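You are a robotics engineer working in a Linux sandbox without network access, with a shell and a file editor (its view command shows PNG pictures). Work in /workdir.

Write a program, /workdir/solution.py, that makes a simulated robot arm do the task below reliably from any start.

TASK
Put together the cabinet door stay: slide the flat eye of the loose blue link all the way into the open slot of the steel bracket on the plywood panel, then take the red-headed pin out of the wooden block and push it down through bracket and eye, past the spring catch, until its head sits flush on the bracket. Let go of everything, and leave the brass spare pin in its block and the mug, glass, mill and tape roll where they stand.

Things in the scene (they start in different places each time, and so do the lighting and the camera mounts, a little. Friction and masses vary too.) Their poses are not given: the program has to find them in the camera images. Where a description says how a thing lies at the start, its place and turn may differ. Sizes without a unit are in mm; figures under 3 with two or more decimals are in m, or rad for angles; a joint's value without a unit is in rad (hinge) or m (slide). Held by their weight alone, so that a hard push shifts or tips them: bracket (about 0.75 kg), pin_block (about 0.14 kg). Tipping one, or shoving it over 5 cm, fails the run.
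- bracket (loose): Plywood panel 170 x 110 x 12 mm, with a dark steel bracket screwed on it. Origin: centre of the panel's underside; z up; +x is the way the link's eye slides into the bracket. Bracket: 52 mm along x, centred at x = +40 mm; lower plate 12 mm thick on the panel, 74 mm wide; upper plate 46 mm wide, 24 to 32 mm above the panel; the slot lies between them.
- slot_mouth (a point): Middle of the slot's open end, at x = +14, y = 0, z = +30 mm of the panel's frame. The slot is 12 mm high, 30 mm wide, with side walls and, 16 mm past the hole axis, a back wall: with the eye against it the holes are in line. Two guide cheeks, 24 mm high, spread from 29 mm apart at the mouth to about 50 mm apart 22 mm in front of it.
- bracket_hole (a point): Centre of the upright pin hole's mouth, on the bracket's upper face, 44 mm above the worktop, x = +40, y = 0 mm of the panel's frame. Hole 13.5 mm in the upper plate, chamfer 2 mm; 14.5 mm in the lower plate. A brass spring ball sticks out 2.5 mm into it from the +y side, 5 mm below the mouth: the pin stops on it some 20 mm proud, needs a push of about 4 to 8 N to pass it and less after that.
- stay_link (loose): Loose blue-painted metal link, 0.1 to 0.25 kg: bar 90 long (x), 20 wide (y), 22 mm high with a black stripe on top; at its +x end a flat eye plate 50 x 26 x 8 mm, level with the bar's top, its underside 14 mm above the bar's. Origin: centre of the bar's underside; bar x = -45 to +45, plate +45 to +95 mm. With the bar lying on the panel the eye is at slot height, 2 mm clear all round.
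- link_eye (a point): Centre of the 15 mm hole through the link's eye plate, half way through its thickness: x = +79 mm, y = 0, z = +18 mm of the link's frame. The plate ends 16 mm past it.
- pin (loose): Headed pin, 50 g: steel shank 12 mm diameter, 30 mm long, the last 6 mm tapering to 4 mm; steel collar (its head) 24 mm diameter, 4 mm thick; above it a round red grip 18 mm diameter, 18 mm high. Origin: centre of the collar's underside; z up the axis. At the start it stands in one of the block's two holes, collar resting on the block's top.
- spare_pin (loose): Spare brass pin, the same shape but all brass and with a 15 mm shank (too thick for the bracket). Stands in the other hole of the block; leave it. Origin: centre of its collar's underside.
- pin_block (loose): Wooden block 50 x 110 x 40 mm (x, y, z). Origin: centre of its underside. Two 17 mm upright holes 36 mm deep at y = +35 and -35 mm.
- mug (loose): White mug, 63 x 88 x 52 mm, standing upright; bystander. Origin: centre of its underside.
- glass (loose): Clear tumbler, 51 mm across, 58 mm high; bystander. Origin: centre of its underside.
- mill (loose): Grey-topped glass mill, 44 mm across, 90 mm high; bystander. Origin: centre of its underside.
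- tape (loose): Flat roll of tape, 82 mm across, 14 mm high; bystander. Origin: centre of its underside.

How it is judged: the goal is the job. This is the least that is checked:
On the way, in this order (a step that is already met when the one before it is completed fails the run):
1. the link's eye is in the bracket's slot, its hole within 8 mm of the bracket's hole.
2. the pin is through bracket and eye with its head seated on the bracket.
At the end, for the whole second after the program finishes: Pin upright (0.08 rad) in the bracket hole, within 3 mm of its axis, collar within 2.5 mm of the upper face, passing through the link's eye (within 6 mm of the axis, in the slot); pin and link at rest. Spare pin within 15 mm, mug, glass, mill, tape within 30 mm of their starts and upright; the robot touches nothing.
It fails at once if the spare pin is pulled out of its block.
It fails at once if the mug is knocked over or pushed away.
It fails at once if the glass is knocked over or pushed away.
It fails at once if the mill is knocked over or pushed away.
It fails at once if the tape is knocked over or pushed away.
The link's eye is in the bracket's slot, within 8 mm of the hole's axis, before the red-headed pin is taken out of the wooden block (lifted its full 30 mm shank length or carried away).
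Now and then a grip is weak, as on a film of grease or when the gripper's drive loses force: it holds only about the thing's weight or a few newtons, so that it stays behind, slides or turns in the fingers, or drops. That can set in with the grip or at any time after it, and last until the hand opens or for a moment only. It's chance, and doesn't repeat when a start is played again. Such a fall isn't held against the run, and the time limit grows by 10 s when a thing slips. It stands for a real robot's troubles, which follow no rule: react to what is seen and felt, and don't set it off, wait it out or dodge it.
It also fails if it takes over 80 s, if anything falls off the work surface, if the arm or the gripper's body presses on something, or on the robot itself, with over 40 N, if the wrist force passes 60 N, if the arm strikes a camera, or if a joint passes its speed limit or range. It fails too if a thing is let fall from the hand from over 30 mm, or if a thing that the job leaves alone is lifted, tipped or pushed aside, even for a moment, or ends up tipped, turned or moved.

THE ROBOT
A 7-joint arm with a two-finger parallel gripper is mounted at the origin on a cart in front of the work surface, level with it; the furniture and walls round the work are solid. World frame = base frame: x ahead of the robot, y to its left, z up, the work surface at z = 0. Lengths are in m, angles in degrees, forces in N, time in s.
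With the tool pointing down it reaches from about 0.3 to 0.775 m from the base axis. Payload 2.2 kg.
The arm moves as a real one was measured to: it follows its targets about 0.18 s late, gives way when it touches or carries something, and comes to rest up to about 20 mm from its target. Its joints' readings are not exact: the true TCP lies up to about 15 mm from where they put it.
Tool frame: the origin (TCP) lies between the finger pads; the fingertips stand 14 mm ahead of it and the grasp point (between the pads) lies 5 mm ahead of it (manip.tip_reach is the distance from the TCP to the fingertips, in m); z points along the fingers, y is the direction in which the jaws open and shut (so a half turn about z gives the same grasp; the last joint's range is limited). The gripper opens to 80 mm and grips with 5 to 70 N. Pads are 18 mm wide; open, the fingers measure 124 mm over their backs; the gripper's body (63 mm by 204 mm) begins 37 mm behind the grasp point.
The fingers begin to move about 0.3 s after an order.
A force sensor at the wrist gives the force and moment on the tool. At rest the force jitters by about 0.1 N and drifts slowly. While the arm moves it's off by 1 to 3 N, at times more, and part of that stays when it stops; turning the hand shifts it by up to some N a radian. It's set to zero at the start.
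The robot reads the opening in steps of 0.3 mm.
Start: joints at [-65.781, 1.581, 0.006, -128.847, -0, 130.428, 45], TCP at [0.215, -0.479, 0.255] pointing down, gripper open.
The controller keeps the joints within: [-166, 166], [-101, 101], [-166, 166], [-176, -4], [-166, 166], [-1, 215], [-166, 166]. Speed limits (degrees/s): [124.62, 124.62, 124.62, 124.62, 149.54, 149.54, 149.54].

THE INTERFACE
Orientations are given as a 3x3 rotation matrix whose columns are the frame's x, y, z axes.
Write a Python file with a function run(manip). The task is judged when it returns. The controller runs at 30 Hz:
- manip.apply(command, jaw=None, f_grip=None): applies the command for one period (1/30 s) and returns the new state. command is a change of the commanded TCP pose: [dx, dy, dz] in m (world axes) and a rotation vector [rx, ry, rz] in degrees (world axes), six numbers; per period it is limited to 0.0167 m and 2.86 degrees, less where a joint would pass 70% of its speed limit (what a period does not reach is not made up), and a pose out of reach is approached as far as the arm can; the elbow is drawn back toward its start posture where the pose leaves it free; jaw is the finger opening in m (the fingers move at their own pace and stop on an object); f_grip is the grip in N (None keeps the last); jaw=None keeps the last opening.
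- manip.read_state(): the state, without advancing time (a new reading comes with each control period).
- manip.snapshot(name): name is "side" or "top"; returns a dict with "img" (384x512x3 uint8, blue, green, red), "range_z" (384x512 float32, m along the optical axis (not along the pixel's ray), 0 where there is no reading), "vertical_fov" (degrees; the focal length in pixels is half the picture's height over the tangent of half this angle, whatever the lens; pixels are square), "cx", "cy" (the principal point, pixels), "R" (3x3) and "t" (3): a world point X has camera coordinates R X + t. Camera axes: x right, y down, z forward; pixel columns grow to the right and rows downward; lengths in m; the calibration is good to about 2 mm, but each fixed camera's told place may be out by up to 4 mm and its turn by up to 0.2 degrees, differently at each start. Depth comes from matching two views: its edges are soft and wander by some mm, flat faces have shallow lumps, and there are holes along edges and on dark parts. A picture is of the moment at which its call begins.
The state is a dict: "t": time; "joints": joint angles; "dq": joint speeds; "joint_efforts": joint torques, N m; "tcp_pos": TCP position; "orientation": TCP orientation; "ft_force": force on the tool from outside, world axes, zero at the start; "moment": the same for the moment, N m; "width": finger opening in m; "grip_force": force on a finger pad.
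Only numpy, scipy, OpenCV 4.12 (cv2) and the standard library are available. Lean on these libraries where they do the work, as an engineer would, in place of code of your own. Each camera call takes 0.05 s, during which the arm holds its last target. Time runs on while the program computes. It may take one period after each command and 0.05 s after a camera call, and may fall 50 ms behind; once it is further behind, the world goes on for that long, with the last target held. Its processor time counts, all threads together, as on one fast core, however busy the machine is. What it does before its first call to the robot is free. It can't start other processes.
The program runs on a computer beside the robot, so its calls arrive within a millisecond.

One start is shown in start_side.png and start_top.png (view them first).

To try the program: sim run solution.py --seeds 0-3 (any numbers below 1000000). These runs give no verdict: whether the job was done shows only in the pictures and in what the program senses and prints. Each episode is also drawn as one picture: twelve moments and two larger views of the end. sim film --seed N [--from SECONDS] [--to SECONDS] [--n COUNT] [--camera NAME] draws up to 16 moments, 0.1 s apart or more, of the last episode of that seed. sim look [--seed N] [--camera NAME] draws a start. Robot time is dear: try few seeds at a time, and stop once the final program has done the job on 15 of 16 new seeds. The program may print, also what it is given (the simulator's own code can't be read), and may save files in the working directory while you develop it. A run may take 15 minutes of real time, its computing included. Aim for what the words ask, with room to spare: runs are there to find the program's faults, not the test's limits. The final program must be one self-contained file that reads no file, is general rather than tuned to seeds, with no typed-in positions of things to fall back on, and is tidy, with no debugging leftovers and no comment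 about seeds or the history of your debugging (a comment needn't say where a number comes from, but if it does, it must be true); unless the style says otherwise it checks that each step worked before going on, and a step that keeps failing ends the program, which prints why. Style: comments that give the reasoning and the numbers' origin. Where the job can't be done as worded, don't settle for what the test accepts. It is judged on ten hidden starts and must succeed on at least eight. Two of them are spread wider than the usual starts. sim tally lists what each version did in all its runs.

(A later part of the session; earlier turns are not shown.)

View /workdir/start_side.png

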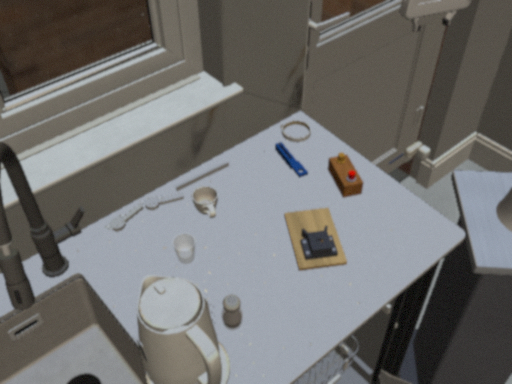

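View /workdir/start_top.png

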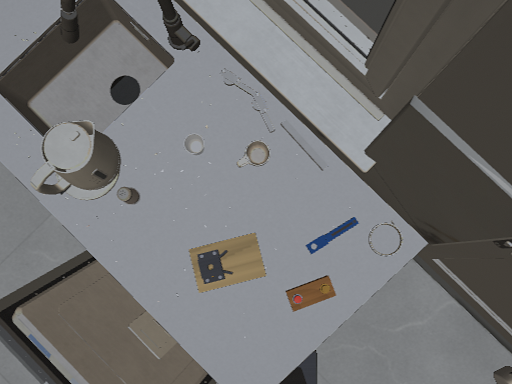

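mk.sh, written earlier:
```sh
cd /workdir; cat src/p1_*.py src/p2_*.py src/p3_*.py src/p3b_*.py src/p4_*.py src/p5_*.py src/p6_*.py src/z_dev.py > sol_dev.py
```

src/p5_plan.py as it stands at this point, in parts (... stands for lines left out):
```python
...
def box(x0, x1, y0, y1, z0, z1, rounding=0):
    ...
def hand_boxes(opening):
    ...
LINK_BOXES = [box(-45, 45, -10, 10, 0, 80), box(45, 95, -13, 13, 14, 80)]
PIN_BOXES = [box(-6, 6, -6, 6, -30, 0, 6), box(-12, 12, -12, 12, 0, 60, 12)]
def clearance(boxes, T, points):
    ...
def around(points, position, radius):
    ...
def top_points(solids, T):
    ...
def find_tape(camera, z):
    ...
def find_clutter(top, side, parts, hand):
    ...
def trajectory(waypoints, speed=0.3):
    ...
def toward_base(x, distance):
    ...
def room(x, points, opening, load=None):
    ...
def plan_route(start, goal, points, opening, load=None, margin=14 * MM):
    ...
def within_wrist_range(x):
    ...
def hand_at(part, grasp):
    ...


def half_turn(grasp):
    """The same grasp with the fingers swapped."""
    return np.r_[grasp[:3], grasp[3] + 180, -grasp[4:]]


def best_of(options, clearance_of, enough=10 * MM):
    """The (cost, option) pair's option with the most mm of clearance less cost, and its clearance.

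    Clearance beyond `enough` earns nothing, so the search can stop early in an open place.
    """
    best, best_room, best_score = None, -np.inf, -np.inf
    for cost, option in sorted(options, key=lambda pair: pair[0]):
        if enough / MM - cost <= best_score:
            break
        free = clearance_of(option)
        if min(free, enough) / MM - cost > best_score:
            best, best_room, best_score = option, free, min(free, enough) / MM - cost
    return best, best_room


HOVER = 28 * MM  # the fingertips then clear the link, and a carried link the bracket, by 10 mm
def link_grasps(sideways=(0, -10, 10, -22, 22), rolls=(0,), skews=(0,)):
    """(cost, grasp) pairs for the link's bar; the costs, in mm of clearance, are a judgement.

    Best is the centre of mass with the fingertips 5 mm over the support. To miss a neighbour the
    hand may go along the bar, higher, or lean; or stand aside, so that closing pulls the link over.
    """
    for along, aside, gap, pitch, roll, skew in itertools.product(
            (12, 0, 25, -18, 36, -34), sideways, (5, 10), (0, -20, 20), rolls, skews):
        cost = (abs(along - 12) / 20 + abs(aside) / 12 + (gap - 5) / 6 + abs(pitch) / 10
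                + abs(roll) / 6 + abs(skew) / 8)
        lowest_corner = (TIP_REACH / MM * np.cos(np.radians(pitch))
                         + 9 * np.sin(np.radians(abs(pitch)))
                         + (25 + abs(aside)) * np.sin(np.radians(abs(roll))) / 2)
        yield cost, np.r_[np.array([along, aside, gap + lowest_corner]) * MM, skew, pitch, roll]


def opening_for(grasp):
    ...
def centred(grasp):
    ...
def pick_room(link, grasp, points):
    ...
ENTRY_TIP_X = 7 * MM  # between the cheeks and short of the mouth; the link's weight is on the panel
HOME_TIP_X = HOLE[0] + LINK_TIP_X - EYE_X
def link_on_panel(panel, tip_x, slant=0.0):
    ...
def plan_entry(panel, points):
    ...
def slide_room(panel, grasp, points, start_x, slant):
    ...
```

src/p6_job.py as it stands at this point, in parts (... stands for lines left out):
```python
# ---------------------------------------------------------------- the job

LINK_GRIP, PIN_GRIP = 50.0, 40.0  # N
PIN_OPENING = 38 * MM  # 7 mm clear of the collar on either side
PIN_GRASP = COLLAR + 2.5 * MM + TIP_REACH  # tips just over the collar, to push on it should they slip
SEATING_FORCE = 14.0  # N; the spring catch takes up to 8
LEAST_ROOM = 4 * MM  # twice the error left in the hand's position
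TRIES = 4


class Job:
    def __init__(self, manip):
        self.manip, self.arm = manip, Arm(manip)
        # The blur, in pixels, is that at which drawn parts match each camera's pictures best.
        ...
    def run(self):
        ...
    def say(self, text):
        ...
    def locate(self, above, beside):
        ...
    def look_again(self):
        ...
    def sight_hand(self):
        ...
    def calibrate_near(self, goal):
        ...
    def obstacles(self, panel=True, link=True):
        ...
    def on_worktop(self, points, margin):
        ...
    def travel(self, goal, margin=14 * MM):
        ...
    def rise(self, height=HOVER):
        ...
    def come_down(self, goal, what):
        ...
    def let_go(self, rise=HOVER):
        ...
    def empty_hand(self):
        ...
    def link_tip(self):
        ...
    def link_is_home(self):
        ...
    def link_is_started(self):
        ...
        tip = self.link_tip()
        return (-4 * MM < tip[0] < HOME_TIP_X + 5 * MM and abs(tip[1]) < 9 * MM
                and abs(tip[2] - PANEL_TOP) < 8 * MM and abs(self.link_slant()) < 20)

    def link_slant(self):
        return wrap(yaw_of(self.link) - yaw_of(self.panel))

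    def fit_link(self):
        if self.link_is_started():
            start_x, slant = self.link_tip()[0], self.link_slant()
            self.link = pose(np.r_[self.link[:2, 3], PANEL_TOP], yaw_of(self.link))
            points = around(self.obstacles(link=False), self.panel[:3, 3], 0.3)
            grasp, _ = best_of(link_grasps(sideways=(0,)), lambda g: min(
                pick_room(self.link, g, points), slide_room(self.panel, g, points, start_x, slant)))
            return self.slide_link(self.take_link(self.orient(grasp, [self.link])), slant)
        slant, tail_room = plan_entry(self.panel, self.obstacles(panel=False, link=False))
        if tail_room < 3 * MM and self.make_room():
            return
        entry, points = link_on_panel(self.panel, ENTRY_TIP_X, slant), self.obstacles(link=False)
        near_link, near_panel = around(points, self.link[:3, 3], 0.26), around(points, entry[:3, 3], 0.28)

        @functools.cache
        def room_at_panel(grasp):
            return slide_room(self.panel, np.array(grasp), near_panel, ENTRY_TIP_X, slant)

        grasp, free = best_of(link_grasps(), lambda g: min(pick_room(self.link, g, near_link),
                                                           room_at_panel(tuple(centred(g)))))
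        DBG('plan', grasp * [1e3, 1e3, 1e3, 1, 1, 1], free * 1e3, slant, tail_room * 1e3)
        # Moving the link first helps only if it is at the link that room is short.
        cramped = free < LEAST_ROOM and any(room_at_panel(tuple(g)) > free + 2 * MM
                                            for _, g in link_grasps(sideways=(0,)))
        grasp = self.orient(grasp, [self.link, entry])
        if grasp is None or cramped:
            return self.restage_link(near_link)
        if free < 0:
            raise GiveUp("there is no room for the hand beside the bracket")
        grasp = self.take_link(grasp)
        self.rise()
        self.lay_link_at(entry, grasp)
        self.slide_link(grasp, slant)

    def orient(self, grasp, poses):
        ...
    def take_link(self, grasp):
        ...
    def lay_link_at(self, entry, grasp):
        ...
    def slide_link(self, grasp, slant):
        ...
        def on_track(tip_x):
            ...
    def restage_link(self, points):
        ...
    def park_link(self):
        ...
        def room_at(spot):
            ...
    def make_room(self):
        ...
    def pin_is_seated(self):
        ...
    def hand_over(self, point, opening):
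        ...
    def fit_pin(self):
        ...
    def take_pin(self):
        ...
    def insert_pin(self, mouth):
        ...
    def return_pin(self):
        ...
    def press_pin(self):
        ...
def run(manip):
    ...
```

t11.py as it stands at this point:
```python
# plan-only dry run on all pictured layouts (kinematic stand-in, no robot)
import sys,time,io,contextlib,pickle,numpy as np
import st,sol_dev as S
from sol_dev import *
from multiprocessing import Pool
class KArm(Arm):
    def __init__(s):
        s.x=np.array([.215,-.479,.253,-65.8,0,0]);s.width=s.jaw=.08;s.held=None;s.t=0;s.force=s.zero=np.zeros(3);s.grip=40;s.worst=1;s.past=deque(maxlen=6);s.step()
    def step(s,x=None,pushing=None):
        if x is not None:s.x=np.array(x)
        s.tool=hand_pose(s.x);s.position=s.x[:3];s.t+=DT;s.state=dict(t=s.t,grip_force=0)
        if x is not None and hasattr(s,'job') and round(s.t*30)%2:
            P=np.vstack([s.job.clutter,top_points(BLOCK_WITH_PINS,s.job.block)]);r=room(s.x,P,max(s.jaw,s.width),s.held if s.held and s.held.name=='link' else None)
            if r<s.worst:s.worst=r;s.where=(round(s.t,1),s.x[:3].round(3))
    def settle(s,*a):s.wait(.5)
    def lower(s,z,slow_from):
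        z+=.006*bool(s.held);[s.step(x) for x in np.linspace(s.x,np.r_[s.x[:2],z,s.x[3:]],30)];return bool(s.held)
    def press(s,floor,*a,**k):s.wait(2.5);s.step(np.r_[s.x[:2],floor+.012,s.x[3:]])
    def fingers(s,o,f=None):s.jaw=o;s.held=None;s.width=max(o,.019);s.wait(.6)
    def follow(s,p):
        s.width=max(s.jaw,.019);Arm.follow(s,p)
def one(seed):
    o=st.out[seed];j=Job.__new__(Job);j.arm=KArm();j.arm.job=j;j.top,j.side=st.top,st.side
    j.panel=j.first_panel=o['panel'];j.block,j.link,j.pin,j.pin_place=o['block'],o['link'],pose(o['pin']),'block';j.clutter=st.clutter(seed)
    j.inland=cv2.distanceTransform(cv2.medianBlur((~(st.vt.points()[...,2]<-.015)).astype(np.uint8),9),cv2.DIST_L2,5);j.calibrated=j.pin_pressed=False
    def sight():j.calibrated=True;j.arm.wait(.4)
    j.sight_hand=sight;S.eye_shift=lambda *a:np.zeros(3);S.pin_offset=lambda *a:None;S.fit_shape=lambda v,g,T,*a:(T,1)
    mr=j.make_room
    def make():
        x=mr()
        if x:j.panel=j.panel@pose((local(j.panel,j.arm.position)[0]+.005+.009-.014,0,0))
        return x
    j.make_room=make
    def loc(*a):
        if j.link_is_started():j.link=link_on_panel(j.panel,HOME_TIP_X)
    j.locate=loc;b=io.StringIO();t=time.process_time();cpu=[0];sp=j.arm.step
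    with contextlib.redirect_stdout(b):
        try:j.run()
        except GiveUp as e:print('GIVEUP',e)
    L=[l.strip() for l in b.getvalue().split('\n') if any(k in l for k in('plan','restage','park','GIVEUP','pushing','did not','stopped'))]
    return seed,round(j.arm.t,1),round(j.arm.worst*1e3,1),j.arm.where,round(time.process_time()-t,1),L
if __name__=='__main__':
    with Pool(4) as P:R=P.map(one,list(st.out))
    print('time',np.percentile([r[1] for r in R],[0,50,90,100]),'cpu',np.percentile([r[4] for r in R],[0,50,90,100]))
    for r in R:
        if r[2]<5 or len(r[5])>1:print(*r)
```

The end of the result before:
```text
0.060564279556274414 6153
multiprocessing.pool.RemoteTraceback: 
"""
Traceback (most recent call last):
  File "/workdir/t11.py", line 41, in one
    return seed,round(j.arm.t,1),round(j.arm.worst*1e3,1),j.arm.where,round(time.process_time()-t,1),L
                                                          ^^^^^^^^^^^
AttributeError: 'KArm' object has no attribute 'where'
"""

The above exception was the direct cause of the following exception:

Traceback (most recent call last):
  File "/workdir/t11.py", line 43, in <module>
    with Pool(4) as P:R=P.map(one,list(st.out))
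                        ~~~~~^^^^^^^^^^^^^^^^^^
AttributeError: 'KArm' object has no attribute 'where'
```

```bash
cd /workdir; sed -i 's/s.worst=1;/s.worst=1;s.where=None;/' t11.py; OMP_NUM_THREADS=1 python3 t11.py
```

```text
0.04351520538330078 6153
time [ 0.  31.3 41.1 51.4] cpu [0.3 0.8 1.5 5.7]
0 42.1 0.2 (32.1, array([ 0.44, -0.14,  0.06])) 1.5 ['plan [  0.  -22.   23.6   0.    0.    0. ] 10.0 0 1000.0', 'restage [ 12.  -22.   18.6   0.    0.    0. ] 14.8', 'park [ 665.17  -81.01 -169.71] 34.3', 'plan [ 0.   0.  23.6  0.   0.   0. ] 10.0 0 1000.0']
1 31.7 0.3 (21.2, array([ 0.53, -0.18,  0.06])) 2.7 ['plan [ 0.    0.   25.86  0.   20.    0.  ] 9.7 15 11.4']
2 29.9 0.5 (20.0, array([ 0.45, -0.13,  0.06])) 1.5 ['plan [-34.    10.    25.86   0.   -20.     0.  ] 12.1 0 1000.0']
3 30.7 0.5 (21.3, array([ 0.56, -0.11,  0.06])) 1.0 ['plan [ 0.   0.  23.6  0.   0.   0. ] 10.0 0 60.7']
4 29.4 0.3 (19.7, array([ 0.45, -0.02,  0.06])) 0.6 ['plan [ 0.   0.  23.6  0.   0.   0. ] 10.0 0 1000.0']
5 30.5 -0.3 (19.8, array([ 0.43, -0.16,  0.06])) 0.6 ['plan [ 0.   0.  23.6  0.   0.   0. ] 10.0 0 1000.0']
6 29.5 0.3 (19.8, array([ 0.43, -0.08,  0.06])) 0.6 ['plan [ 0.   0.  23.6  0.   0.   0. ] 10.0 0 55.2']
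7 32.8 0.6 (22.5, array([0.46, 0.04, 0.06])) 1.1 ['plan [ 12.   -10.    25.86   0.    20.     0.  ] 6.1 0 1000.0']
8 31.7 0.4 (21.8, array([ 0.44, -0.14,  0.06])) 0.8 ['plan [ 0.   0.  23.6  0.   0.   0. ] 10.0 0 1000.0']
9 30.0 0.0 (20.0, array([ 0.47, -0.09,  0.06])) 1.0 ['plan [ 0.   0.  23.6  0.   0.   0. ] 9.6 -15 15.1']
10 39.6 0.3 (30.2, array([ 0.46, -0.02,  0.06])) 2.2 ['plan [25.   0.  18.6  0.   0.   0. ] -0.4 0 1000.0', 'restage [36.   0.  18.6  0.   0.   0. ] 8.1', 'park [ 613.07 -197.45  170.66] 22.7', 'plan [  0.  -10.   23.6   0.    0.    0. ] 10.0 0 1000.0']
11 31.5 -0.1 (21.0, array([ 0.62, -0.14,  0.06])) 0.7 ['plan [ 0.   0.  23.6  0.   0.   0. ] 10.0 0 1000.0']
12 32.6 0.0 (22.8, array([ 0.61, -0.01,  0.06])) 1.1 ['plan [ 0.   0.  23.6  0.   0.   0. ] 10.0 -5 13.5']
13 31.2 0.5 (21.3, array([ 0.47, -0.16,  0.06])) 0.7 ['plan [ 0.   0.  23.6  0.   0.   0. ] 10.0 0 1000.0']
14 30.9 0.4 (20.4, array([ 0.51, -0.09,  0.06])) 0.9 ['plan [12.   0.  23.6  0.   0.   0. ] 7.5 0 26.4']
15 31.4 0.3 (21.6, array([ 0.61, -0.04,  0.06])) 0.9 ['plan [ 0.   0.  23.6  0.   0.   0. ] 10.0 0 1000.0']
16 41.1 0.3 (31.2, array([ 0.48, -0.03,  0.06])) 1.2 ['plan [12.   0.  18.6  0.   0.   0. ] -0.3 0 74.2', 'restage [25.   0.  18.6  0.   0.   0. ] 10.6', 'park [ 535.96 -117.39 -114.55] 18.5', 'plan [ 0.   0.  23.6  0.   0.   0. ] 9.6 0 74.2']
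17 41.0 0.6 (30.5, array([ 0.53, -0.16,  0.06])) 1.1 ['plan [25.   0.  18.6  0.   0.   0. ] -0.4 0 1000.0', 'restage [36.   0.  18.6  0.   0.   0. ] 10.6', 'park [533.55   7.33  19.67] 25.1', 'plan [ 0.   0.  23.6  0.   0.   0. ] 10.0 0 1000.0']
18 32.0 -0.1 (21.8, array([ 0.6 , -0.05,  0.06])) 0.9 ['plan [ 0.   0.  23.6  0.   0.   0. ] 10.0 0 1000.0']
19 32.4 0.3 (22.1, array([ 0.54, -0.2 ,  0.06])) 0.7 ['plan [ 0.   0.  23.6  0.   0.   0. ] 10.0 0 1000.0']
20 31.0 0.6 (21.6, array([ 0.42, -0.15,  0.06])) 1.1 ['plan [ 0.  22.  23.6  0.   0.   0. ] 10.0 0 40.8']
21 29.8 0.7 (20.6, array([ 0.6 , -0.11,  0.06])) 0.8 ['plan [  0.  -22.   23.6   0.    0.    0. ] 8.4 0 1000.0']
22 30.4 -0.1 (20.1, array([ 0.56, -0.14,  0.06])) 0.9 ['plan [  0.  -22.   23.6   0.    0.    0. ] 9.6 0 1000.0']
23 31.5 0.3 (21.8, array([ 0.5 , -0.07,  0.06])) 0.9 ['plan [ 12.   -22.    25.86   0.    20.     0.  ] 5.7 0 1000.0']
24 30.5 0.3 (20.8, array([0.53, 0.03, 0.06])) 0.8 ['plan [ 0.   0.  23.6  0.   0.   0. ] 10.0 0 68.9']
25 29.8 0.7 (20.2, array([ 0.58, -0.14,  0.06])) 0.9 ['plan [-34.    0.   23.6   0.    0.    0. ] 10.2 0 47.8']
26 32.1 0.1 (22.2, array([ 0.55, -0.04,  0.06])) 1.1 ['plan [12.   0.  23.6  0.   0.   0. ] 7.5 0 69.7']
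27 31.3 0.6 (21.0, array([0.45, 0.01, 0.06])) 0.7 ['plan [ 0.   0.  23.6  0.   0.   0. ] 10.0 0 1000.0']
28 32.4 -0.1 (21.6, array([ 0.56, -0.23,  0.06])) 0.7 ['plan [ 0.   0.  23.6  0.   0.   0. ] 10.0 0 1000.0']
29 30.5 0.5 (21.0, array([ 0.58, -0.07,  0.06])) 0.8 ['plan [ 0.  22.  23.6  0.   0.   0. ] 10.0 0 57.8']
30 30.0 0.0 (19.9, array([ 0.46, -0.06,  0.06])) 0.8 ['plan [12.   0.  23.6  0.   0.   0. ] 7.5 0 29.0']
31 31.2 0.2 (21.3, array([ 0.46, -0.05,  0.06])) 0.7 ['plan [ 0.   0.  23.6  0.   0.   0. ] 10.0 0 1000.0']
32 29.9 0.4 (19.8, array([ 0.52, -0.13,  0.06])) 0.6 ['plan [ 0.   0.  23.6  0.   0.   0. ] 9.6 0 47.3']
33 30.4 0.2 (20.0, array([ 0.5 , -0.14,  0.06])) 0.7 ['plan [ 0.   0.  23.6  0.   0.   0. ] 10.0 0 1000.0']
34 42.1 0.4 (32.6, array([0.48, 0.08, 0.06])) 1.4 ['plan [-34.    0.   18.6   0.    0.    0. ] 3.1 0 11.8', 'restage [36.    0.   20.86  0.   20.    0.  ] 9.7', 'park [518.36 -59.53 -31.07] 18.6', 'plan [ 0.   0.  23.6  0.   0.   0. ] 10.0 0 11.8']
35 29.8 0.4 (19.6, array([ 0.44, -0.16,  0.06])) 0.7 ['plan [  0.  -10.   23.6   0.    0.    0. ] 10.0 0 1000.0']
36 38.2 0.6 (28.8, array([ 0.49, -0.06,  0.06])) 1.0 ["0.0 s: pushing the panel 8 mm on to make room for the link's tail", 'plan [ 0.   0.  23.6  0.   0.   0. ] 10.0 -15 8.6']
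37 31.6 0.3 (21.1, array([ 0.44, -0.09,  0.06])) 0.7 ['plan [ 0.   0.  23.6  0.   0.   0. ] 10.0 0 1000.0']
38 29.6 0.6 (20.0, array([ 0.45, -0.09,  0.06])) 0.6 ['plan [ 0.   0.  23.6  0.   0.   0. ] 9.3 0 76.0']
39 31.3 0.4 (21.6, array([0.56, 0.04, 0.06])) 0.9 ['plan [ 0.   0.  23.6  0.   0.   0. ] 10.0 0 33.7']
40 29.4 0.4 (19.8, array([0.46, 0.05, 0.06])) 0.7 ['plan [ 0.   0.  23.6  0.   0.   0. ] 10.0 0 65.3']
41 32.3 0.1 (22.3, array([0.43, 0.01, 0.06])) 0.7 ['plan [ 0.  10.  23.6  0.   0.   0. ] 10.0 0 1000.0']
42 32.7 0.2 (22.7, array([ 0.54, -0.1 ,  0.06])) 0.8 ['plan [ 0.   0.  23.6  0.   0.   0. ] 9.6 0 30.5']
43 29.7 0.2 (20.5, array([0.45, 0.02, 0.06])) 1.1 ['plan [-34.     0.    25.86   0.   -20.     0.  ] 12.1 0 1000.0']
44 32.4 0.5 (22.6, array([ 0.44, -0.08,  0.06])) 0.8 ['plan [ 0.   0.  23.6  0.   0.   0. ] 10.0 0 1000.0']
45 29.9 0.6 (20.1, array([ 0.45, -0.04,  0.06])) 0.6 ['plan [ 0.   0.  23.6  0.   0.   0. ] 9.6 0 23.1']
46 40.4 0.6 (31.0, array([ 0.54, -0.16,  0.06])) 1.3 ['plan [12.    0.   25.86  0.   20.    0.  ] 3.9 0 59.3', 'restage [36.   0.  18.6  0.   0.   0. ] 10.6', 'park [613.9  -44.36  -6.52] 30.2', 'plan [ 0.   0.  23.6  0.   0.   0. ] 10.0 0 59.3']
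47 31.9 0.0 (21.8, array([ 0.49, -0.19,  0.06])) 0.7 ['plan [ 0.   0.  23.6  0.   0.   0. ] 10.0 -5 14.7']
48 41.3 0.0 (32.2, array([ 0.55, -0.07,  0.06])) 2.1 ['plan [12.  10.  18.6  0.   0.   0. ] 3.4 15 15.3', 'restage [25.  22.  18.6  0.   0.   0. ] 10.6', 'park [ 627.26 -123.86  -19.63] 21.5', 'plan [ 0.   0.  23.6  0.   0.   0. ] 10.0 15 15.3']
49 31.8 0.8 (21.1, array([ 0.57, -0.2 ,  0.06])) 0.8 ['plan [ 0.   0.  23.6  0.   0.   0. ] 9.6 0 73.0']
50 40.0 0.2 (30.4, array([0.46, 0.01, 0.06])) 1.3 ['plan [36.   0.  18.6  0.   0.   0. ] -0.4 0 26.0', 'restage [36.  22.  18.6  0.   0.   0. ] 9.8', 'park [621.41 -19.75 167.68] 34.3', 'plan [ 0.   0.  23.6  0.   0.   0. ] 9.6 0 26.0']
51 31.3 0.2 (20.6, array([ 0.58, -0.17,  0.06])) 0.7 ['plan [ 0.   0.  23.6  0.   0.   0. ] 10.0 0 1000.0']
52 42.8 0.5 (33.2, array([0.51, 0.03, 0.06])) 1.2 ['plan [  0.  -10.   23.6   0.    0.    0. ] 10.0 0 10.7', 'restage [25.   0.  18.6  0.   0.   0. ] 12.8', 'park [654.42 -69.43 176.25] 31.9', 'plan [ 0.   0.  23.6  0.   0.   0. ] 10.0 0 10.7']
53 30.3 0.2 (21.2, array([ 0.52, -0.12,  0.06])) 0.9 ['plan [ 0.   0.  23.6  0.   0.   0. ] 10.0 -10 17.6']
54 31.7 0.5 (22.2, array([ 0.48, -0.05,  0.06])) 1.0 ['plan [  0.  -22.   23.6   0.    0.    0. ] 9.6 0 78.0']
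55 31.8 0.3 (22.2, array([0.54, 0.  , 0.06])) 1.1 ['plan [-34.     0.    25.86   0.   -20.     0.  ] 11.7 0 1000.0']
56 41.1 0.6 (31.3, array([ 0.51, -0.06,  0.06])) 2.2 ['plan [12.   10.   25.86  0.   20.    0.  ] 2.9 0 52.7', 'restage [36.  22.  18.6  0.   0.   0. ] 10.6', 'park [679.59 -90.33  91.15] 31.7', 'plan [ 0.   0.  23.6  0.   0.   0. ] 9.6 0 52.7']
57 29.5 0.1 (19.6, array([ 0.55, -0.18,  0.06])) 1.0 ['plan [-34.     0.    25.86   0.   -20.     0.  ] 12.1 0 55.3']
58 32.3 0.2 (21.6, array([ 0.52, -0.11,  0.06])) 1.2 ['plan [12.  22.  23.6  0.   0.   0. ] 6.7 0 1000.0']
59 31.0 0.6 (20.9, array([ 0.51, -0.13,  0.06])) 1.5 ['plan [-34.     0.    25.86   0.   -20.     0.  ] 10.1 0 1000.0']
60 30.0 0.5 (20.2, array([ 0.5 , -0.19,  0.06])) 0.6 ['plan [ 0.   0.  23.6  0.   0.   0. ] 10.0 0 1000.0']
61 32.5 0.5 (22.4, array([ 0.45, -0.03,  0.06])) 0.7 ['plan [ 0.   0.  23.6  0.   0.   0. ] 10.0 0 1000.0']
62 31.2 0.5 (21.0, array([ 0.43, -0.01,  0.06])) 0.7 ['plan [ 0.   0.  23.6  0.   0.   0. ] 10.0 0 1000.0']
63 29.5 0.3 (19.8, array([ 0.46, -0.03,  0.06])) 0.8 ['plan [ 0.   0.  23.6  0.   0.   0. ] 10.0 0 68.7']
64 28.7 0.6 (19.0, array([ 0.44, -0.13,  0.06])) 0.7 ['plan [  0.  -22.   23.6   0.    0.    0. ] 10.0 0 1000.0']
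65 30.0 0.7 (20.0, array([ 0.45, -0.07,  0.06])) 0.6 ['plan [ 0.   0.  23.6  0.   0.   0. ] 10.0 0 1000.0']
66 30.4 0.3 (21.0, array([ 0.45, -0.07,  0.06])) 0.7 ['plan [ 0.   0.  23.6  0.   0.   0. ] 9.6 0 75.3']
67 29.7 0.5 (20.2, array([ 0.45, -0.09,  0.06])) 0.6 ['plan [ 0.   0.  23.6  0.   0.   0. ] 10.0 0 1000.0']
68 30.8 0.5 (21.0, array([0.43, 0.  , 0.06])) 0.7 ['plan [ 0.   0.  23.6  0.   0.   0. ] 10.0 0 1000.0']
69 32.6 0.1 (21.2, array([ 0.5 , -0.08,  0.06])) 1.0 ['plan [  0.  -22.   23.6   0.    0.    0. ] 10.0 0 1000.0']
70 40.7 0.5 (30.0, array([ 0.51, -0.21,  0.06])) 1.5 ['plan [12.   0.  23.6  0.   0.   0. ] -0.6 0 1000.0', 'restage [12.   0.  18.6  0.   0.   0. ] 10.6', 'park [528.52 -56.5   51.4 ] 21.6', 'plan [-18.     0.    25.86   0.   -20.     0.  ] 4.8 0 1000.0']
71 30.9 0.2 (21.5, array([ 0.48, -0.  ,  0.06])) 0.9 ['plan [-18.    0.   23.6   0.    0.    0. ] 9.6 0 26.1']
72 30.2 0.5 (20.6, array([0.43, 0.01, 0.06])) 0.7 ['plan [ 0.   0.  23.6  0.   0.   0. ] 9.6 0 1000.0']
73 43.2 -1.1 (5.9, array([ 0.63, -0.17,  0.03])) 4.5 ['plan [-34.   -22.    25.86   0.   -20.     0.  ] -3.4 5 15.3', 'restage [-34.   -20.    24.77   0.   -20.    10.  ] 8.1', 'park [ 575.   -166.5  -118.53] 20.0', 'plan [ 0.   0.  23.6  0.   0.   0. ] 9.6 5 15.3']
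74 31.4 0.7 (20.2, array([ 0.51, -0.15,  0.06])) 0.7 ['plan [ 0.   0.  23.6  0.   0.   0. ] 10.0 0 1000.0']
75 30.0 -0.0 (20.0, array([ 0.45, -0.06,  0.06])) 1.1 ['plan [12.  22.  23.6  0.   0.   0. ] 7.0 0 1000.0']
76 42.3 0.5 (31.4, array([ 0.44, -0.14,  0.06])) 1.5 ['plan [ 0.  22.  18.6  0.   0.   0. ] 0.5 0 1000.0', 'restage [ 12.     0.    25.77   0.     0.   -10.  ] 6.8', 'park [580.06 -82.43 -72.02] 25.9', 'plan [ 0.   0.  23.6  0.   0.   0. ] 10.0 0 1000.0']
77 29.1 0.4 (19.5, array([ 0.47, -0.  ,  0.06])) 0.6 ['plan [ 0.   0.  23.6  0.   0.   0. ] 9.6 0 1000.0']
78 31.5 0.5 (20.4, array([0.55, 0.04, 0.06])) 0.9 ['plan [ 0.   0.  23.6  0.   0.   0. ] 10.0 0 46.5']
79 30.5 0.4 (20.4, array([ 0.45, -0.05,  0.06])) 0.7 ['plan [ 0.   0.  23.6  0.   0.   0. ] 10.0 0 1000.0']
80 31.8 0.8 (21.9, array([ 0.56, -0.03,  0.06])) 1.1 ['plan [-18.    0.   23.6   0.    0.    0. ] 9.6 0 23.8']
81 33.5 0.5 (23.0, array([ 0.53, -0.05,  0.06])) 1.1 ['plan [ 12.  -22.   23.6   0.    0.    0. ] 7.5 0 1000.0']
82 0.0 1000.0 None 0.3 ['plan [12.   0.  23.6  0.   0.   0. ] -0.6 0 39.3', 'GIVEUP there is no room for the hand beside the bracket']
83 32.0 0.6 (22.3, array([ 0.48, -0.01,  0.06])) 1.2 ['plan [12.    0.   25.86  0.   20.    0.  ] 6.1 0 77.5']
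84 42.1 -3.5 (24.1, array([0.65, 0.25, 0.04])) 2.6 ['plan [-34.   22.   18.6   0.    0.    0. ] 1.8 0 78.0', 'restage [36.    0.   25.86  0.   20.    0.  ] 5.7', 'park [668.28  39.39 136.83] 18.2', 'plan [ 12.     0.    20.86   0.   -20.     0.  ] 4.4 0 78.0']
85 29.5 0.2 (19.6, array([ 0.47, -0.08,  0.06])) 0.6 ['plan [ 0.   0.  23.6  0.   0.   0. ] 10.0 0 1000.0']
86 31.9 0.6 (21.7, array([ 0.53, -0.08,  0.06])) 0.9 ['plan [ 0.  22.  23.6  0.   0.   0. ] 10.0 0 1000.0']
87 28.7 0.4 (19.4, array([ 0.45, -0.04,  0.06])) 0.7 ['plan [ 0.   0.  23.6  0.   0.   0. ] 9.3 0 58.7']
88 30.2 0.6 (20.3, array([0.45, 0.  , 0.06])) 0.7 ['plan [ 0.   0.  23.6  0.   0.   0. ] 10.0 0 1000.0']
89 32.1 0.1 (22.5, array([ 0.56, -0.17,  0.06])) 0.7 ['plan [ 0.   0.  23.6  0.   0.   0. ] 10.0 0 1000.0']
90 29.8 0.6 (19.9, array([ 0.46, -0.05,  0.06])) 0.9 ['plan [12.  22.  23.6  0.   0.   0. ] 7.5 0 1000.0']
91 32.1 0.4 (21.8, array([ 0.53, -0.12,  0.06])) 0.8 ['plan [-34.    0.   23.6   0.    0.    0. ] 10.2 0 1000.0']
92 29.3 0.3 (20.0, array([ 0.47, -0.06,  0.06])) 0.7 ['plan [  0.  -10.   23.6   0.    0.    0. ] 9.9 0 15.5']
93 41.2 0.3 (31.0, array([ 0.43, -0.07,  0.06])) 2.1 ['plan [-34.  -22.   18.6   0.    0.    0. ] -2.6 0 1000.0', 'restage [ 12.   -20.    25.55   0.     0.    18.  ] 7.7', 'park [ 574.84 -189.28 -125.98] 18.2', 'plan [ 0.   0.  23.6  0.   0.   0. ] 10.0 0 1000.0']
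94 30.8 0.4 (21.0, array([0.46, 0.03, 0.06])) 0.6 ['plan [ 0.   0.  23.6  0.   0.   0. ] 10.0 0 1000.0']
95 30.6 0.5 (20.6, array([ 0.43, -0.12,  0.06])) 0.8 ['plan [12.    0.   25.86  0.   20.    0.  ] 6.1 0 1000.0']
96 42.1 0.0 (31.7, array([ 0.55, -0.16,  0.06])) 2.0 ['plan [12.   0.  23.6  0.   0.   0. ] -2.4 0 63.4', 'restage [ 12.     0.    25.77   0.     0.   -10.  ] 9.1', 'park [679.47   4.96 167.92] 27.2', 'plan [ 0.   0.  23.6  0.   0.   0. ] 9.6 0 63.4']
97 40.0 0.5 (30.0, array([ 0.44, -0.01,  0.06])) 1.7 ['plan [-34.   22.   18.6   0.    0.    0. ] 3.0 0 1000.0', 'restage [-34.    22.    20.86   0.   -20.     0.  ] 11.3', 'park [588.59 -74.64 103.22] 37.3', 'plan [ 0.   0.  23.6  0.   0.   0. ] 10.0 0 1000.0']
98 28.7 0.6 (19.4, array([ 0.55, -0.12,  0.06])) 0.6 ['plan [ 0.   0.  23.6  0.   0.   0. ] 10.0 0 1000.0']
99 31.8 0.3 (21.5, array([ 0.49, -0.07,  0.06])) 0.8 ['plan [ 0.   0.  23.6  0.   0.   0. ] 10.0 0 1000.0']
100 43.1 -0.4 (32.7, array([ 0.47, -0.17,  0.06])) 0.9 ['plan [ 0.   0.  23.6  0.   0.   0. ] 10.0 0 1000.0', 'restage [12.   0.  18.6  0.   0.   0. ] 50.6', 'park [567.52  27.05 -89.5 ] 35.9', 'plan [ 0.   0.  23.6  0.   0.   0. ] 10.0 0 1000.0']
101 30.1 -0.3 (19.8, array([ 0.43, -0.11,  0.06])) 0.7 ['plan [ 0.   0.  23.6  0.   0.   0. ] 9.6 0 78.3']
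102 31.4 0.3 (21.4, array([ 0.52, -0.06,  0.06])) 0.7 ['plan [ 0.   0.  23.6  0.   0.   0. ] 10.0 0 70.3']
103 30.6 0.4 (20.3, array([ 0.53, -0.05,  0.06])) 1.1 ['plan [-18.     0.    25.86   0.   -20.     0.  ] 6.5 0 1000.0']
104 30.7 0.3 (20.8, array([ 0.44, -0.  ,  0.06])) 0.7 ['plan [ 0.   0.  23.6  0.   0.   0. ] 10.0 0 36.7']
105 40.6 0.5 (31.3, array([ 0.56, -0.  ,  0.06])) 5.7 ['plan [ 36.   -22.    25.86   0.    20.     0.  ] -7.7 0 14.8', 'restage [ 36.   -20.    32.81   0.    20.    18.  ] 6.5', 'park [ 647.77 -181.91  148.64] 19.4', 'plan [ 0.   0.  23.6  0.   0.   0. ] 10.0 0 14.8']
106 30.3 0.4 (21.0, array([ 0.53, -0.21,  0.06])) 0.7 ['plan [ 0.   0.  23.6  0.   0.   0. ] 10.0 0 64.9']
107 31.2 0.1 (21.4, array([ 0.58, -0.03,  0.06])) 1.0 ['plan [ 0.   0.  23.6  0.   0.   0. ] 10.0 0 24.0']
108 29.5 0.3 (19.6, array([ 0.46, -0.05,  0.06])) 0.7 ['plan [  0.  -10.   23.6   0.    0.    0. ] 9.9 0 1000.0']
109 33.0 0.4 (23.0, array([0.53, 0.01, 0.06])) 1.3 ['plan [ 0.   0.  23.6  0.   0.   0. ] 10.0 0 49.9']
110 32.2 0.6 (21.5, array([ 0.45, -0.13,  0.06])) 0.7 ['plan [ 0.   0.  23.6  0.   0.   0. ] 9.6 0 74.6']
111 31.1 0.2 (21.1, array([ 0.56, -0.16,  0.06])) 0.7 ['plan [ 0.   0.  23.6  0.   0.   0. ] 9.6 0 51.7']
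112 30.9 -0.1 (20.6, array([ 0.45, -0.1 ,  0.06])) 0.6 ['plan [ 0.   0.  23.6  0.   0.   0. ] 10.0 0 1000.0']
113 31.5 0.4 (21.5, array([ 0.44, -0.14,  0.06])) 0.7 ['plan [-18.    0.   23.6   0.    0.    0. ] 10.0 0 1000.0']
114 30.4 0.2 (20.4, array([ 0.51, -0.18,  0.06])) 0.7 ['plan [ 0.  10.  23.6  0.   0.   0. ] 10.0 0 1000.0']
115 51.4 12.0 (3.4, array([ 0.65, -0.16,  0.05])) 4.5 ['plan [12.  22.  23.6  0.   0.   0. ] -0.6 0 36.4', 'restage [25.    0.   20.86  0.   20.    0.  ] 12.0', 'park [ 646.41 -182.    120.06] 21.9', 'plan [12.   0.  23.6  0.   0.   0. ] -0.6 0 36.4', 'restage [12.   0.  18.6  0.   0.   0. ] 13.6', 'park [ 646.41 -182.    120.06] 21.9', 'plan [12.   0.  23.6  0.   0.   0. ] -0.6 0 36.4', 'restage [12.   0.  18.6  0.   0.   0. ] 13.6', 'park [ 646.41 -182.    120.06] 21.9', 'plan [12.   0.  23.6  0.   0.   0. ] -0.6 0 36.4', 'restage [12.   0.  18.6  0.   0.   0. ] 13.6', 'park [ 646.41 -182.    120.06] 21.9', 'plan [12.   0.  23.6  0.   0.   0. ] -0.6 0 36.4', 'restage [12.   0.  18.6  0.   0.   0. ] 13.6', 'park [ 646.41 -182.    120.06] 21.9', 'GIVEUP sliding the link in did not work in 5 tries']
116 28.6 0.4 (19.2, array([ 0.48, -0.2 ,  0.06])) 0.8 ['plan [ 0.  22.  23.6  0.   0.   0. ] 10.0 0 1000.0']
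117 29.6 0.3 (19.7, array([ 0.59, -0.18,  0.06])) 0.6 ['plan [ 0.   0.  23.6  0.   0.   0. ] 10.0 0 1000.0']
118 31.5 0.5 (21.2, array([ 0.5 , -0.1 ,  0.06])) 0.7 ['plan [ 0.   0.  23.6  0.   0.   0. ] 10.0 0 1000.0']
119 31.3 0.3 (21.4, array([0.51, 0.01, 0.06])) 0.9 ['plan [ 0.   0.  23.6  0.   0.   0. ] 10.0 0 40.2']
```

```bash
cd /workdir; python3 - <<'E'
import cv2,numpy as np
I=[]
for s in(82,115,84,70,103,73,105,36):
    i=cv2.resize(cv2.imread(f'L/{s}.png')[90:330,90:440],None,fx=1.45,fy=1.45,interpolation=2);cv2.putText(i,str(s),(5,330),0,.8,(0,255,255),2);I.append(i)
cv2.imwrite('a.png',np.vstack([np.hstack(I[:4]),np.hstack(I[4:])]))
E
```

View /workdir/a.png

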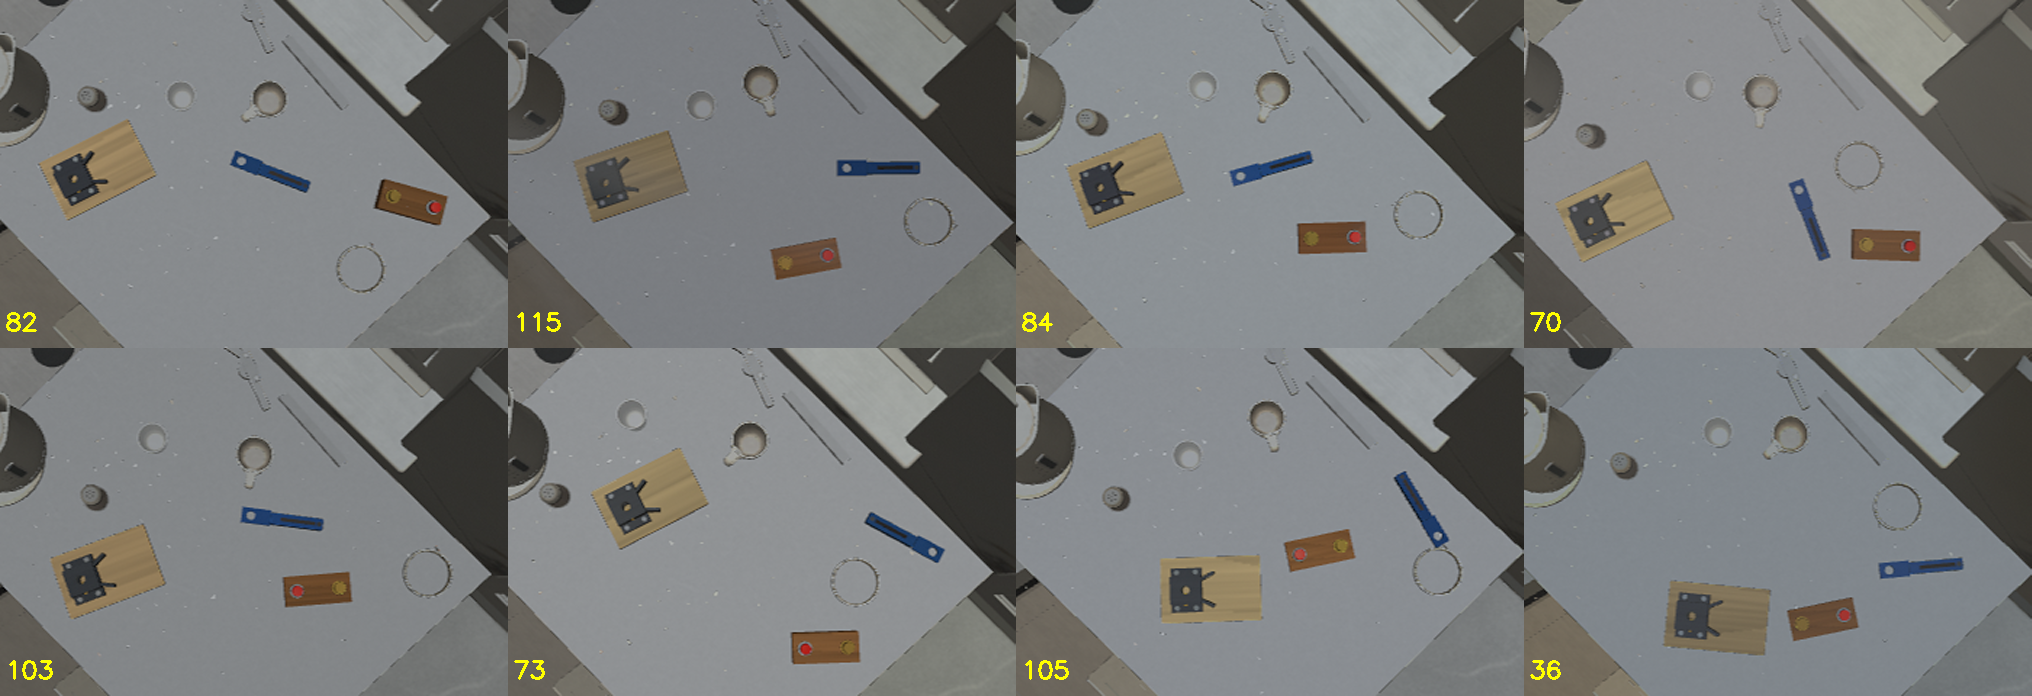

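```bash
cd /workdir; python3 - <<'E'
s=open('src/p5_plan.py').read()
a=s.index("def best_of(");b=s.index("HOVER =")
s=s[:a]+'''LEAST_ROOM = 4 * MM  # twice the error left in the hand's position


def best_of(options, clearance_of, enough=10 * MM):
    """Of (cost, option) pairs, the option with most mm of clearance less cost, and that clearance.

    Clearance beyond `enough` earns nothing, so the search stops early in an open place, and each
    mm short of LEAST_ROOM counts five times.
    """
    best, best_room, best_score = None, -np.inf, -np.inf
    for cost, option in sorted(options, key=lambda pair: pair[0]):
        if enough / MM - cost <= best_score:
            break
        free = clearance_of(option)
        score = (min(free, enough) + 4 * min(free - LEAST_ROOM, 0)) / MM - cost
        if score > best_score:
            best, best_room, best_score = option, free, score
    return best, best_room


'''+s[b:]
s=s.replace("(5, 10), (0, -20, 20), rolls","(5, 10), (0, -20, 20, -32), rolls")
open('src/p5_plan.py','w').write(s)
s=open('src/p6_job.py').read()
s=s.replace("LEAST_ROOM = 4 * MM  # twice the error left in the hand's position\n","")
s=s.replace('''            points = around(self.obstacles(link=False), self.panel[:3, 3], 0.3)
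''','''            points = self.round_the_slot()
''')
s=s.replace('''        entry, points = link_on_panel(self.panel, ENTRY_TIP_X, slant), self.obstacles(link=False)
        near_link, near_panel = around(points, self.link[:3, 3], 0.26), around(points, entry[:3, 3], 0.28)
''','''        entry, near_panel = link_on_panel(self.panel, ENTRY_TIP_X, slant), self.round_the_slot()
        near_link = around(self.obstacles(link=False), self.link[:3, 3], 0.26)
''')
s=s.replace('''    def fit_link(self):''','''    def round_the_slot(self):
        """What the hand may meet while it slides the link; the plywood is its floor."""
        points = around(self.obstacles(link=False), place(self.panel, (-0.06, 0, 0)), 0.28)
        return points[points[:, 2] > PANEL_TOP + 2 * MM]

    def fit_link(self):''')
open('src/p6_job.py','w').write(s)
s=open('t11.py').read()
s=s.replace("top_points(BLOCK_WITH_PINS,s.job.block)]);","top_points(BLOCK_WITH_PINS,s.job.block)] if not s.job.link_is_home() else [s.job.clutter]);")
open('t11.py','w').write(s)
E
sh mk.sh;  OMP_NUM_THREADS=1 python3 t11.py | cut -c1-330
```

```text
0.06005120277404785 6153
time [ 0.   31.25 41.1  51.4 ] cpu [0.4  0.7  1.41 6.4 ]
0 42.1 14.5 (7.0, array([ 0.66, -0.09,  0.05])) 1.0 ['plan [  0.  -22.   18.6   0.    0.    0. ] 14.8 0 1000.0', 'restage [ 12.  -22.   18.6   0.    0.    0. ] 14.8', 'park [ 665.17  -81.01 -169.71] 34.3', 'plan [ 0.   0.  18.6  0.   0.   0. ] 18.5 0 1000.0']
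7 46.2 13.5 (42.8, array([0.6 , 0.33, 0.06])) 1.3 ['plan [-34.    0.   26.3   0.  -32.    0. ] 8.9 0 1000.0', 'restage [ 36.  -10.   18.6   0.    0.    0. ] 15.1', 'park [ 617.76   34.78 -167.58] 36.4', 'plan [ 0.   0.  18.6  0.   0.   0. ] 18.5 0 1000.0']
10 39.6 8.1 (5.2, array([ 0.58, -0.23,  0.03])) 1.7 ['plan [  0.   -22.    25.86   0.    20.     0.  ] 3.5 0 1000.0', 'restage [36.   0.  18.6  0.   0.   0. ] 8.1', 'park [ 613.07 -197.45  170.66] 22.7', 'plan [  0.  -10.   18.6   0.    0.    0. ] 14.3 0 1000.0']
16 41.1 9.6 (21.1, array([0.63, 0.09, 0.04])) 1.3 ['plan [12.    0.   25.86  0.   20.    0.  ] 1.1 0 74.2', 'restage [25.   0.  18.6  0.   0.   0. ] 10.6', 'park [ 535.96 -117.39 -114.55] 18.5', 'plan [ 0.   0.  23.6  0.   0.   0. ] 9.6 0 74.2']
17 41.1 10.9 (6.2, array([ 0.53, -0.02,  0.02])) 1.0 ['plan [12.   22.   20.86  0.   20.    0.  ] 1.5 0 1000.0', 'restage [36.   0.  18.6  0.   0.   0. ] 10.6', 'park [533.55   7.33  19.67] 25.1', 'plan [ 0.   0.  18.6  0.   0.   0. ] 11.8 0 1000.0']
34 42.1 9.3 (5.4, array([ 0.52, -0.06,  0.03])) 1.2 ['plan [-34.    0.   18.6   0.    0.    0. ] 3.1 0 11.8', 'restage [36.    0.   20.86  0.   20.    0.  ] 9.7', 'park [518.36 -59.53 -31.07] 18.6', 'plan [ 0.   0.  18.6  0.   0.   0. ] 11.3 0 11.8']
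36 38.5 7.3 (14.1, array([ 0.57, -0.22,  0.02])) 0.9 ["0.0 s: pushing the panel 8 mm on to make room for the link's tail", 'plan [ 0.   0.  18.6  0.   0.   0. ] 16.5 -15 8.6']
48 29.6 3.1 (6.9, array([ 0.64, -0.12,  0.08])) 1.8 ['plan [12.   22.   25.86  0.   20.    0.  ] 6.1 15 15.3']
50 40.0 9.6 (20.6, array([0.63, 0.09, 0.04])) 1.3 ['plan [12.    0.   25.86  0.   20.    0.  ] 1.2 0 26.0', 'restage [36.  22.  18.6  0.   0.   0. ] 9.8', 'park [621.41 -19.75 167.68] 34.3', 'plan [ 0.   0.  23.6  0.   0.   0. ] 9.6 0 26.0']
52 42.8 10.7 (21.1, array([0.55, 0.1 , 0.06])) 1.1 ['plan [  0.  -10.   18.6   0.    0.    0. ] 14.5 0 10.7', 'restage [25.   0.  18.6  0.   0.   0. ] 12.8', 'park [654.42 -69.43 176.25] 31.9', 'plan [ 0.   0.  18.6  0.   0.   0. ] 16.5 0 10.7']
56 41.1 9.6 (21.5, array([0.69, 0.06, 0.04])) 2.3 ['plan [12.   10.   25.86  0.   20.    0.  ] 2.9 0 52.7', 'restage [36.  22.  18.6  0.   0.   0. ] 10.6', 'park [679.59 -90.33  91.15] 31.7', 'plan [ 0.   0.  23.6  0.   0.   0. ] 9.6 0 52.7']
70 40.7 1.3 (23.0, array([0.59, 0.24, 0.05])) 1.4 ['plan [12.   0.  23.6  0.   0.   0. ] -0.6 0 1000.0', 'restage [12.   0.  18.6  0.   0.   0. ] 10.6', 'park [528.52 -56.5   51.4 ] 21.6', 'plan [-18.     0.    25.86   0.   -20.     0.  ] 4.8 0 1000.0']
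73 43.2 -1.1 (5.9, array([ 0.63, -0.17,  0.03])) 4.9 ['plan [-34.   -22.    25.86   0.   -20.     0.  ] -3.4 5 15.3', 'restage [-34.   -20.    24.77   0.   -20.    10.  ] 8.1', 'park [ 575.   -166.5  -118.53] 20.0', 'plan [ 0.   0.  23.6  0.   0.   0. ] 9.6 5 15.3']
76 42.4 6.7 (5.2, array([ 0.51, -0.09,  0.03])) 1.5 ['plan [-18.     0.    25.86   0.    20.     0.  ] 0.9 0 1000.0', 'restage [ 12.     0.    25.77   0.     0.   -10.  ] 6.8', 'park [580.06 -82.43 -72.02] 25.9', 'plan [ 0.   0.  18.6  0.   0.   0. ] 16.6 0 1000.0']
82 0.0 1000.0 None 0.5 ['plan [12.   0.  23.6  0.   0.   0. ] -0.6 0 39.3', 'GIVEUP there is no room for the hand beside the bracket']
84 42.1 -3.5 (24.1, array([0.65, 0.25, 0.04])) 2.2 ['plan [-18.   10.   26.3   0.  -32.    0. ] 2.4 0 78.0', 'restage [36.    0.   25.86  0.   20.    0.  ] 5.7', 'park [668.28  39.39 136.83] 18.2', 'plan [ 12.     0.    20.86   0.   -20.     0.  ] 4.4 0 78.0']
90 29.8 2.1 (5.6, array([ 0.54, -0.26,  0.02])) 0.8 ['plan [12.  10.  18.6  0.   0.   0. ] 5.9 0 1000.0']
93 41.2 7.3 (5.8, array([ 0.57, -0.23,  0.03])) 2.2 ['plan [-34.  -22.   26.3   0.  -32.    0. ] 0.6 0 1000.0', 'restage [ 12.   -20.    25.55   0.     0.    18.  ] 7.7', 'park [ 574.84 -189.28 -125.98] 18.2', 'plan [ 0.   0.  18.6  0.   0.   0. ] 15.2 0 1000.0']
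96 42.1 9.4 (6.5, array([0.71, 0.01, 0.03])) 2.1 ['plan [12.   0.  23.6  0.   0.   0. ] -2.4 0 63.4', 'restage [ 12.     0.    25.77   0.     0.   -10.  ] 9.1', 'park [679.47   4.96 167.92] 27.2', 'plan [ 0.   0.  23.6  0.   0.   0. ] 9.6 0 63.4']
97 40.3 11.3 (20.0, array([0.59, 0.18, 0.03])) 1.7 ['plan [-34.   22.   18.6   0.    0.    0. ] 3.0 0 1000.0', 'restage [-34.    22.    20.86   0.   -20.     0.  ] 11.3', 'park [588.59 -74.64 103.22] 37.3', 'plan [ 0.   0.  18.6  0.   0.   0. ] 11.0 0 1000.0']
100 43.3 13.2 (10.9, array([ 0.47, -0.08,  0.08])) 0.9 ['plan [ 0.   0.  18.6  0.   0.   0. ] 18.5 0 1000.0', 'restage [12.   0.  18.6  0.   0.   0. ] 50.6', 'park [567.52  27.05 -89.5 ] 35.9', 'plan [ 0.   0.  18.6  0.   0.   0. ] 18.5 0 1000.0']
103 30.6 1.8 (13.1, array([0.58, 0.23, 0.05])) 1.3 ['plan [-18.     0.    25.86   0.   -20.     0.  ] 6.5 0 1000.0']
105 40.6 6.7 (5.9, array([ 0.62, -0.2 ,  0.03])) 6.4 ['plan [ 36.   -22.    25.86   0.    20.     0.  ] -7.7 0 14.8', 'restage [ 36.   -20.    32.81   0.    20.    18.  ] 6.5', 'park [ 647.77 -181.91  148.64] 19.4', 'plan [ 0.   0.  18.6  0.   0.   0. ] 18.5 0 14.8']
115 51.4 12.0 (3.4, array([ 0.65, -0.16,  0.05])) 5.4 ['plan [12.  22.  23.6  0.   0.   0. ] -0.6 0 36.4', 'restage [25.    0.   20.86  0.   20.    0.  ] 12.0', 'park [ 646.41 -182.    120.06] 21.9', 'plan [12.   0.  23.6  0.   0.   0. ] -0.6 0 36.4', 'restage [12.   0.  18.6  0.   0.   0. ] 13.6', 'park [ 646.41 -182.    120.06
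```

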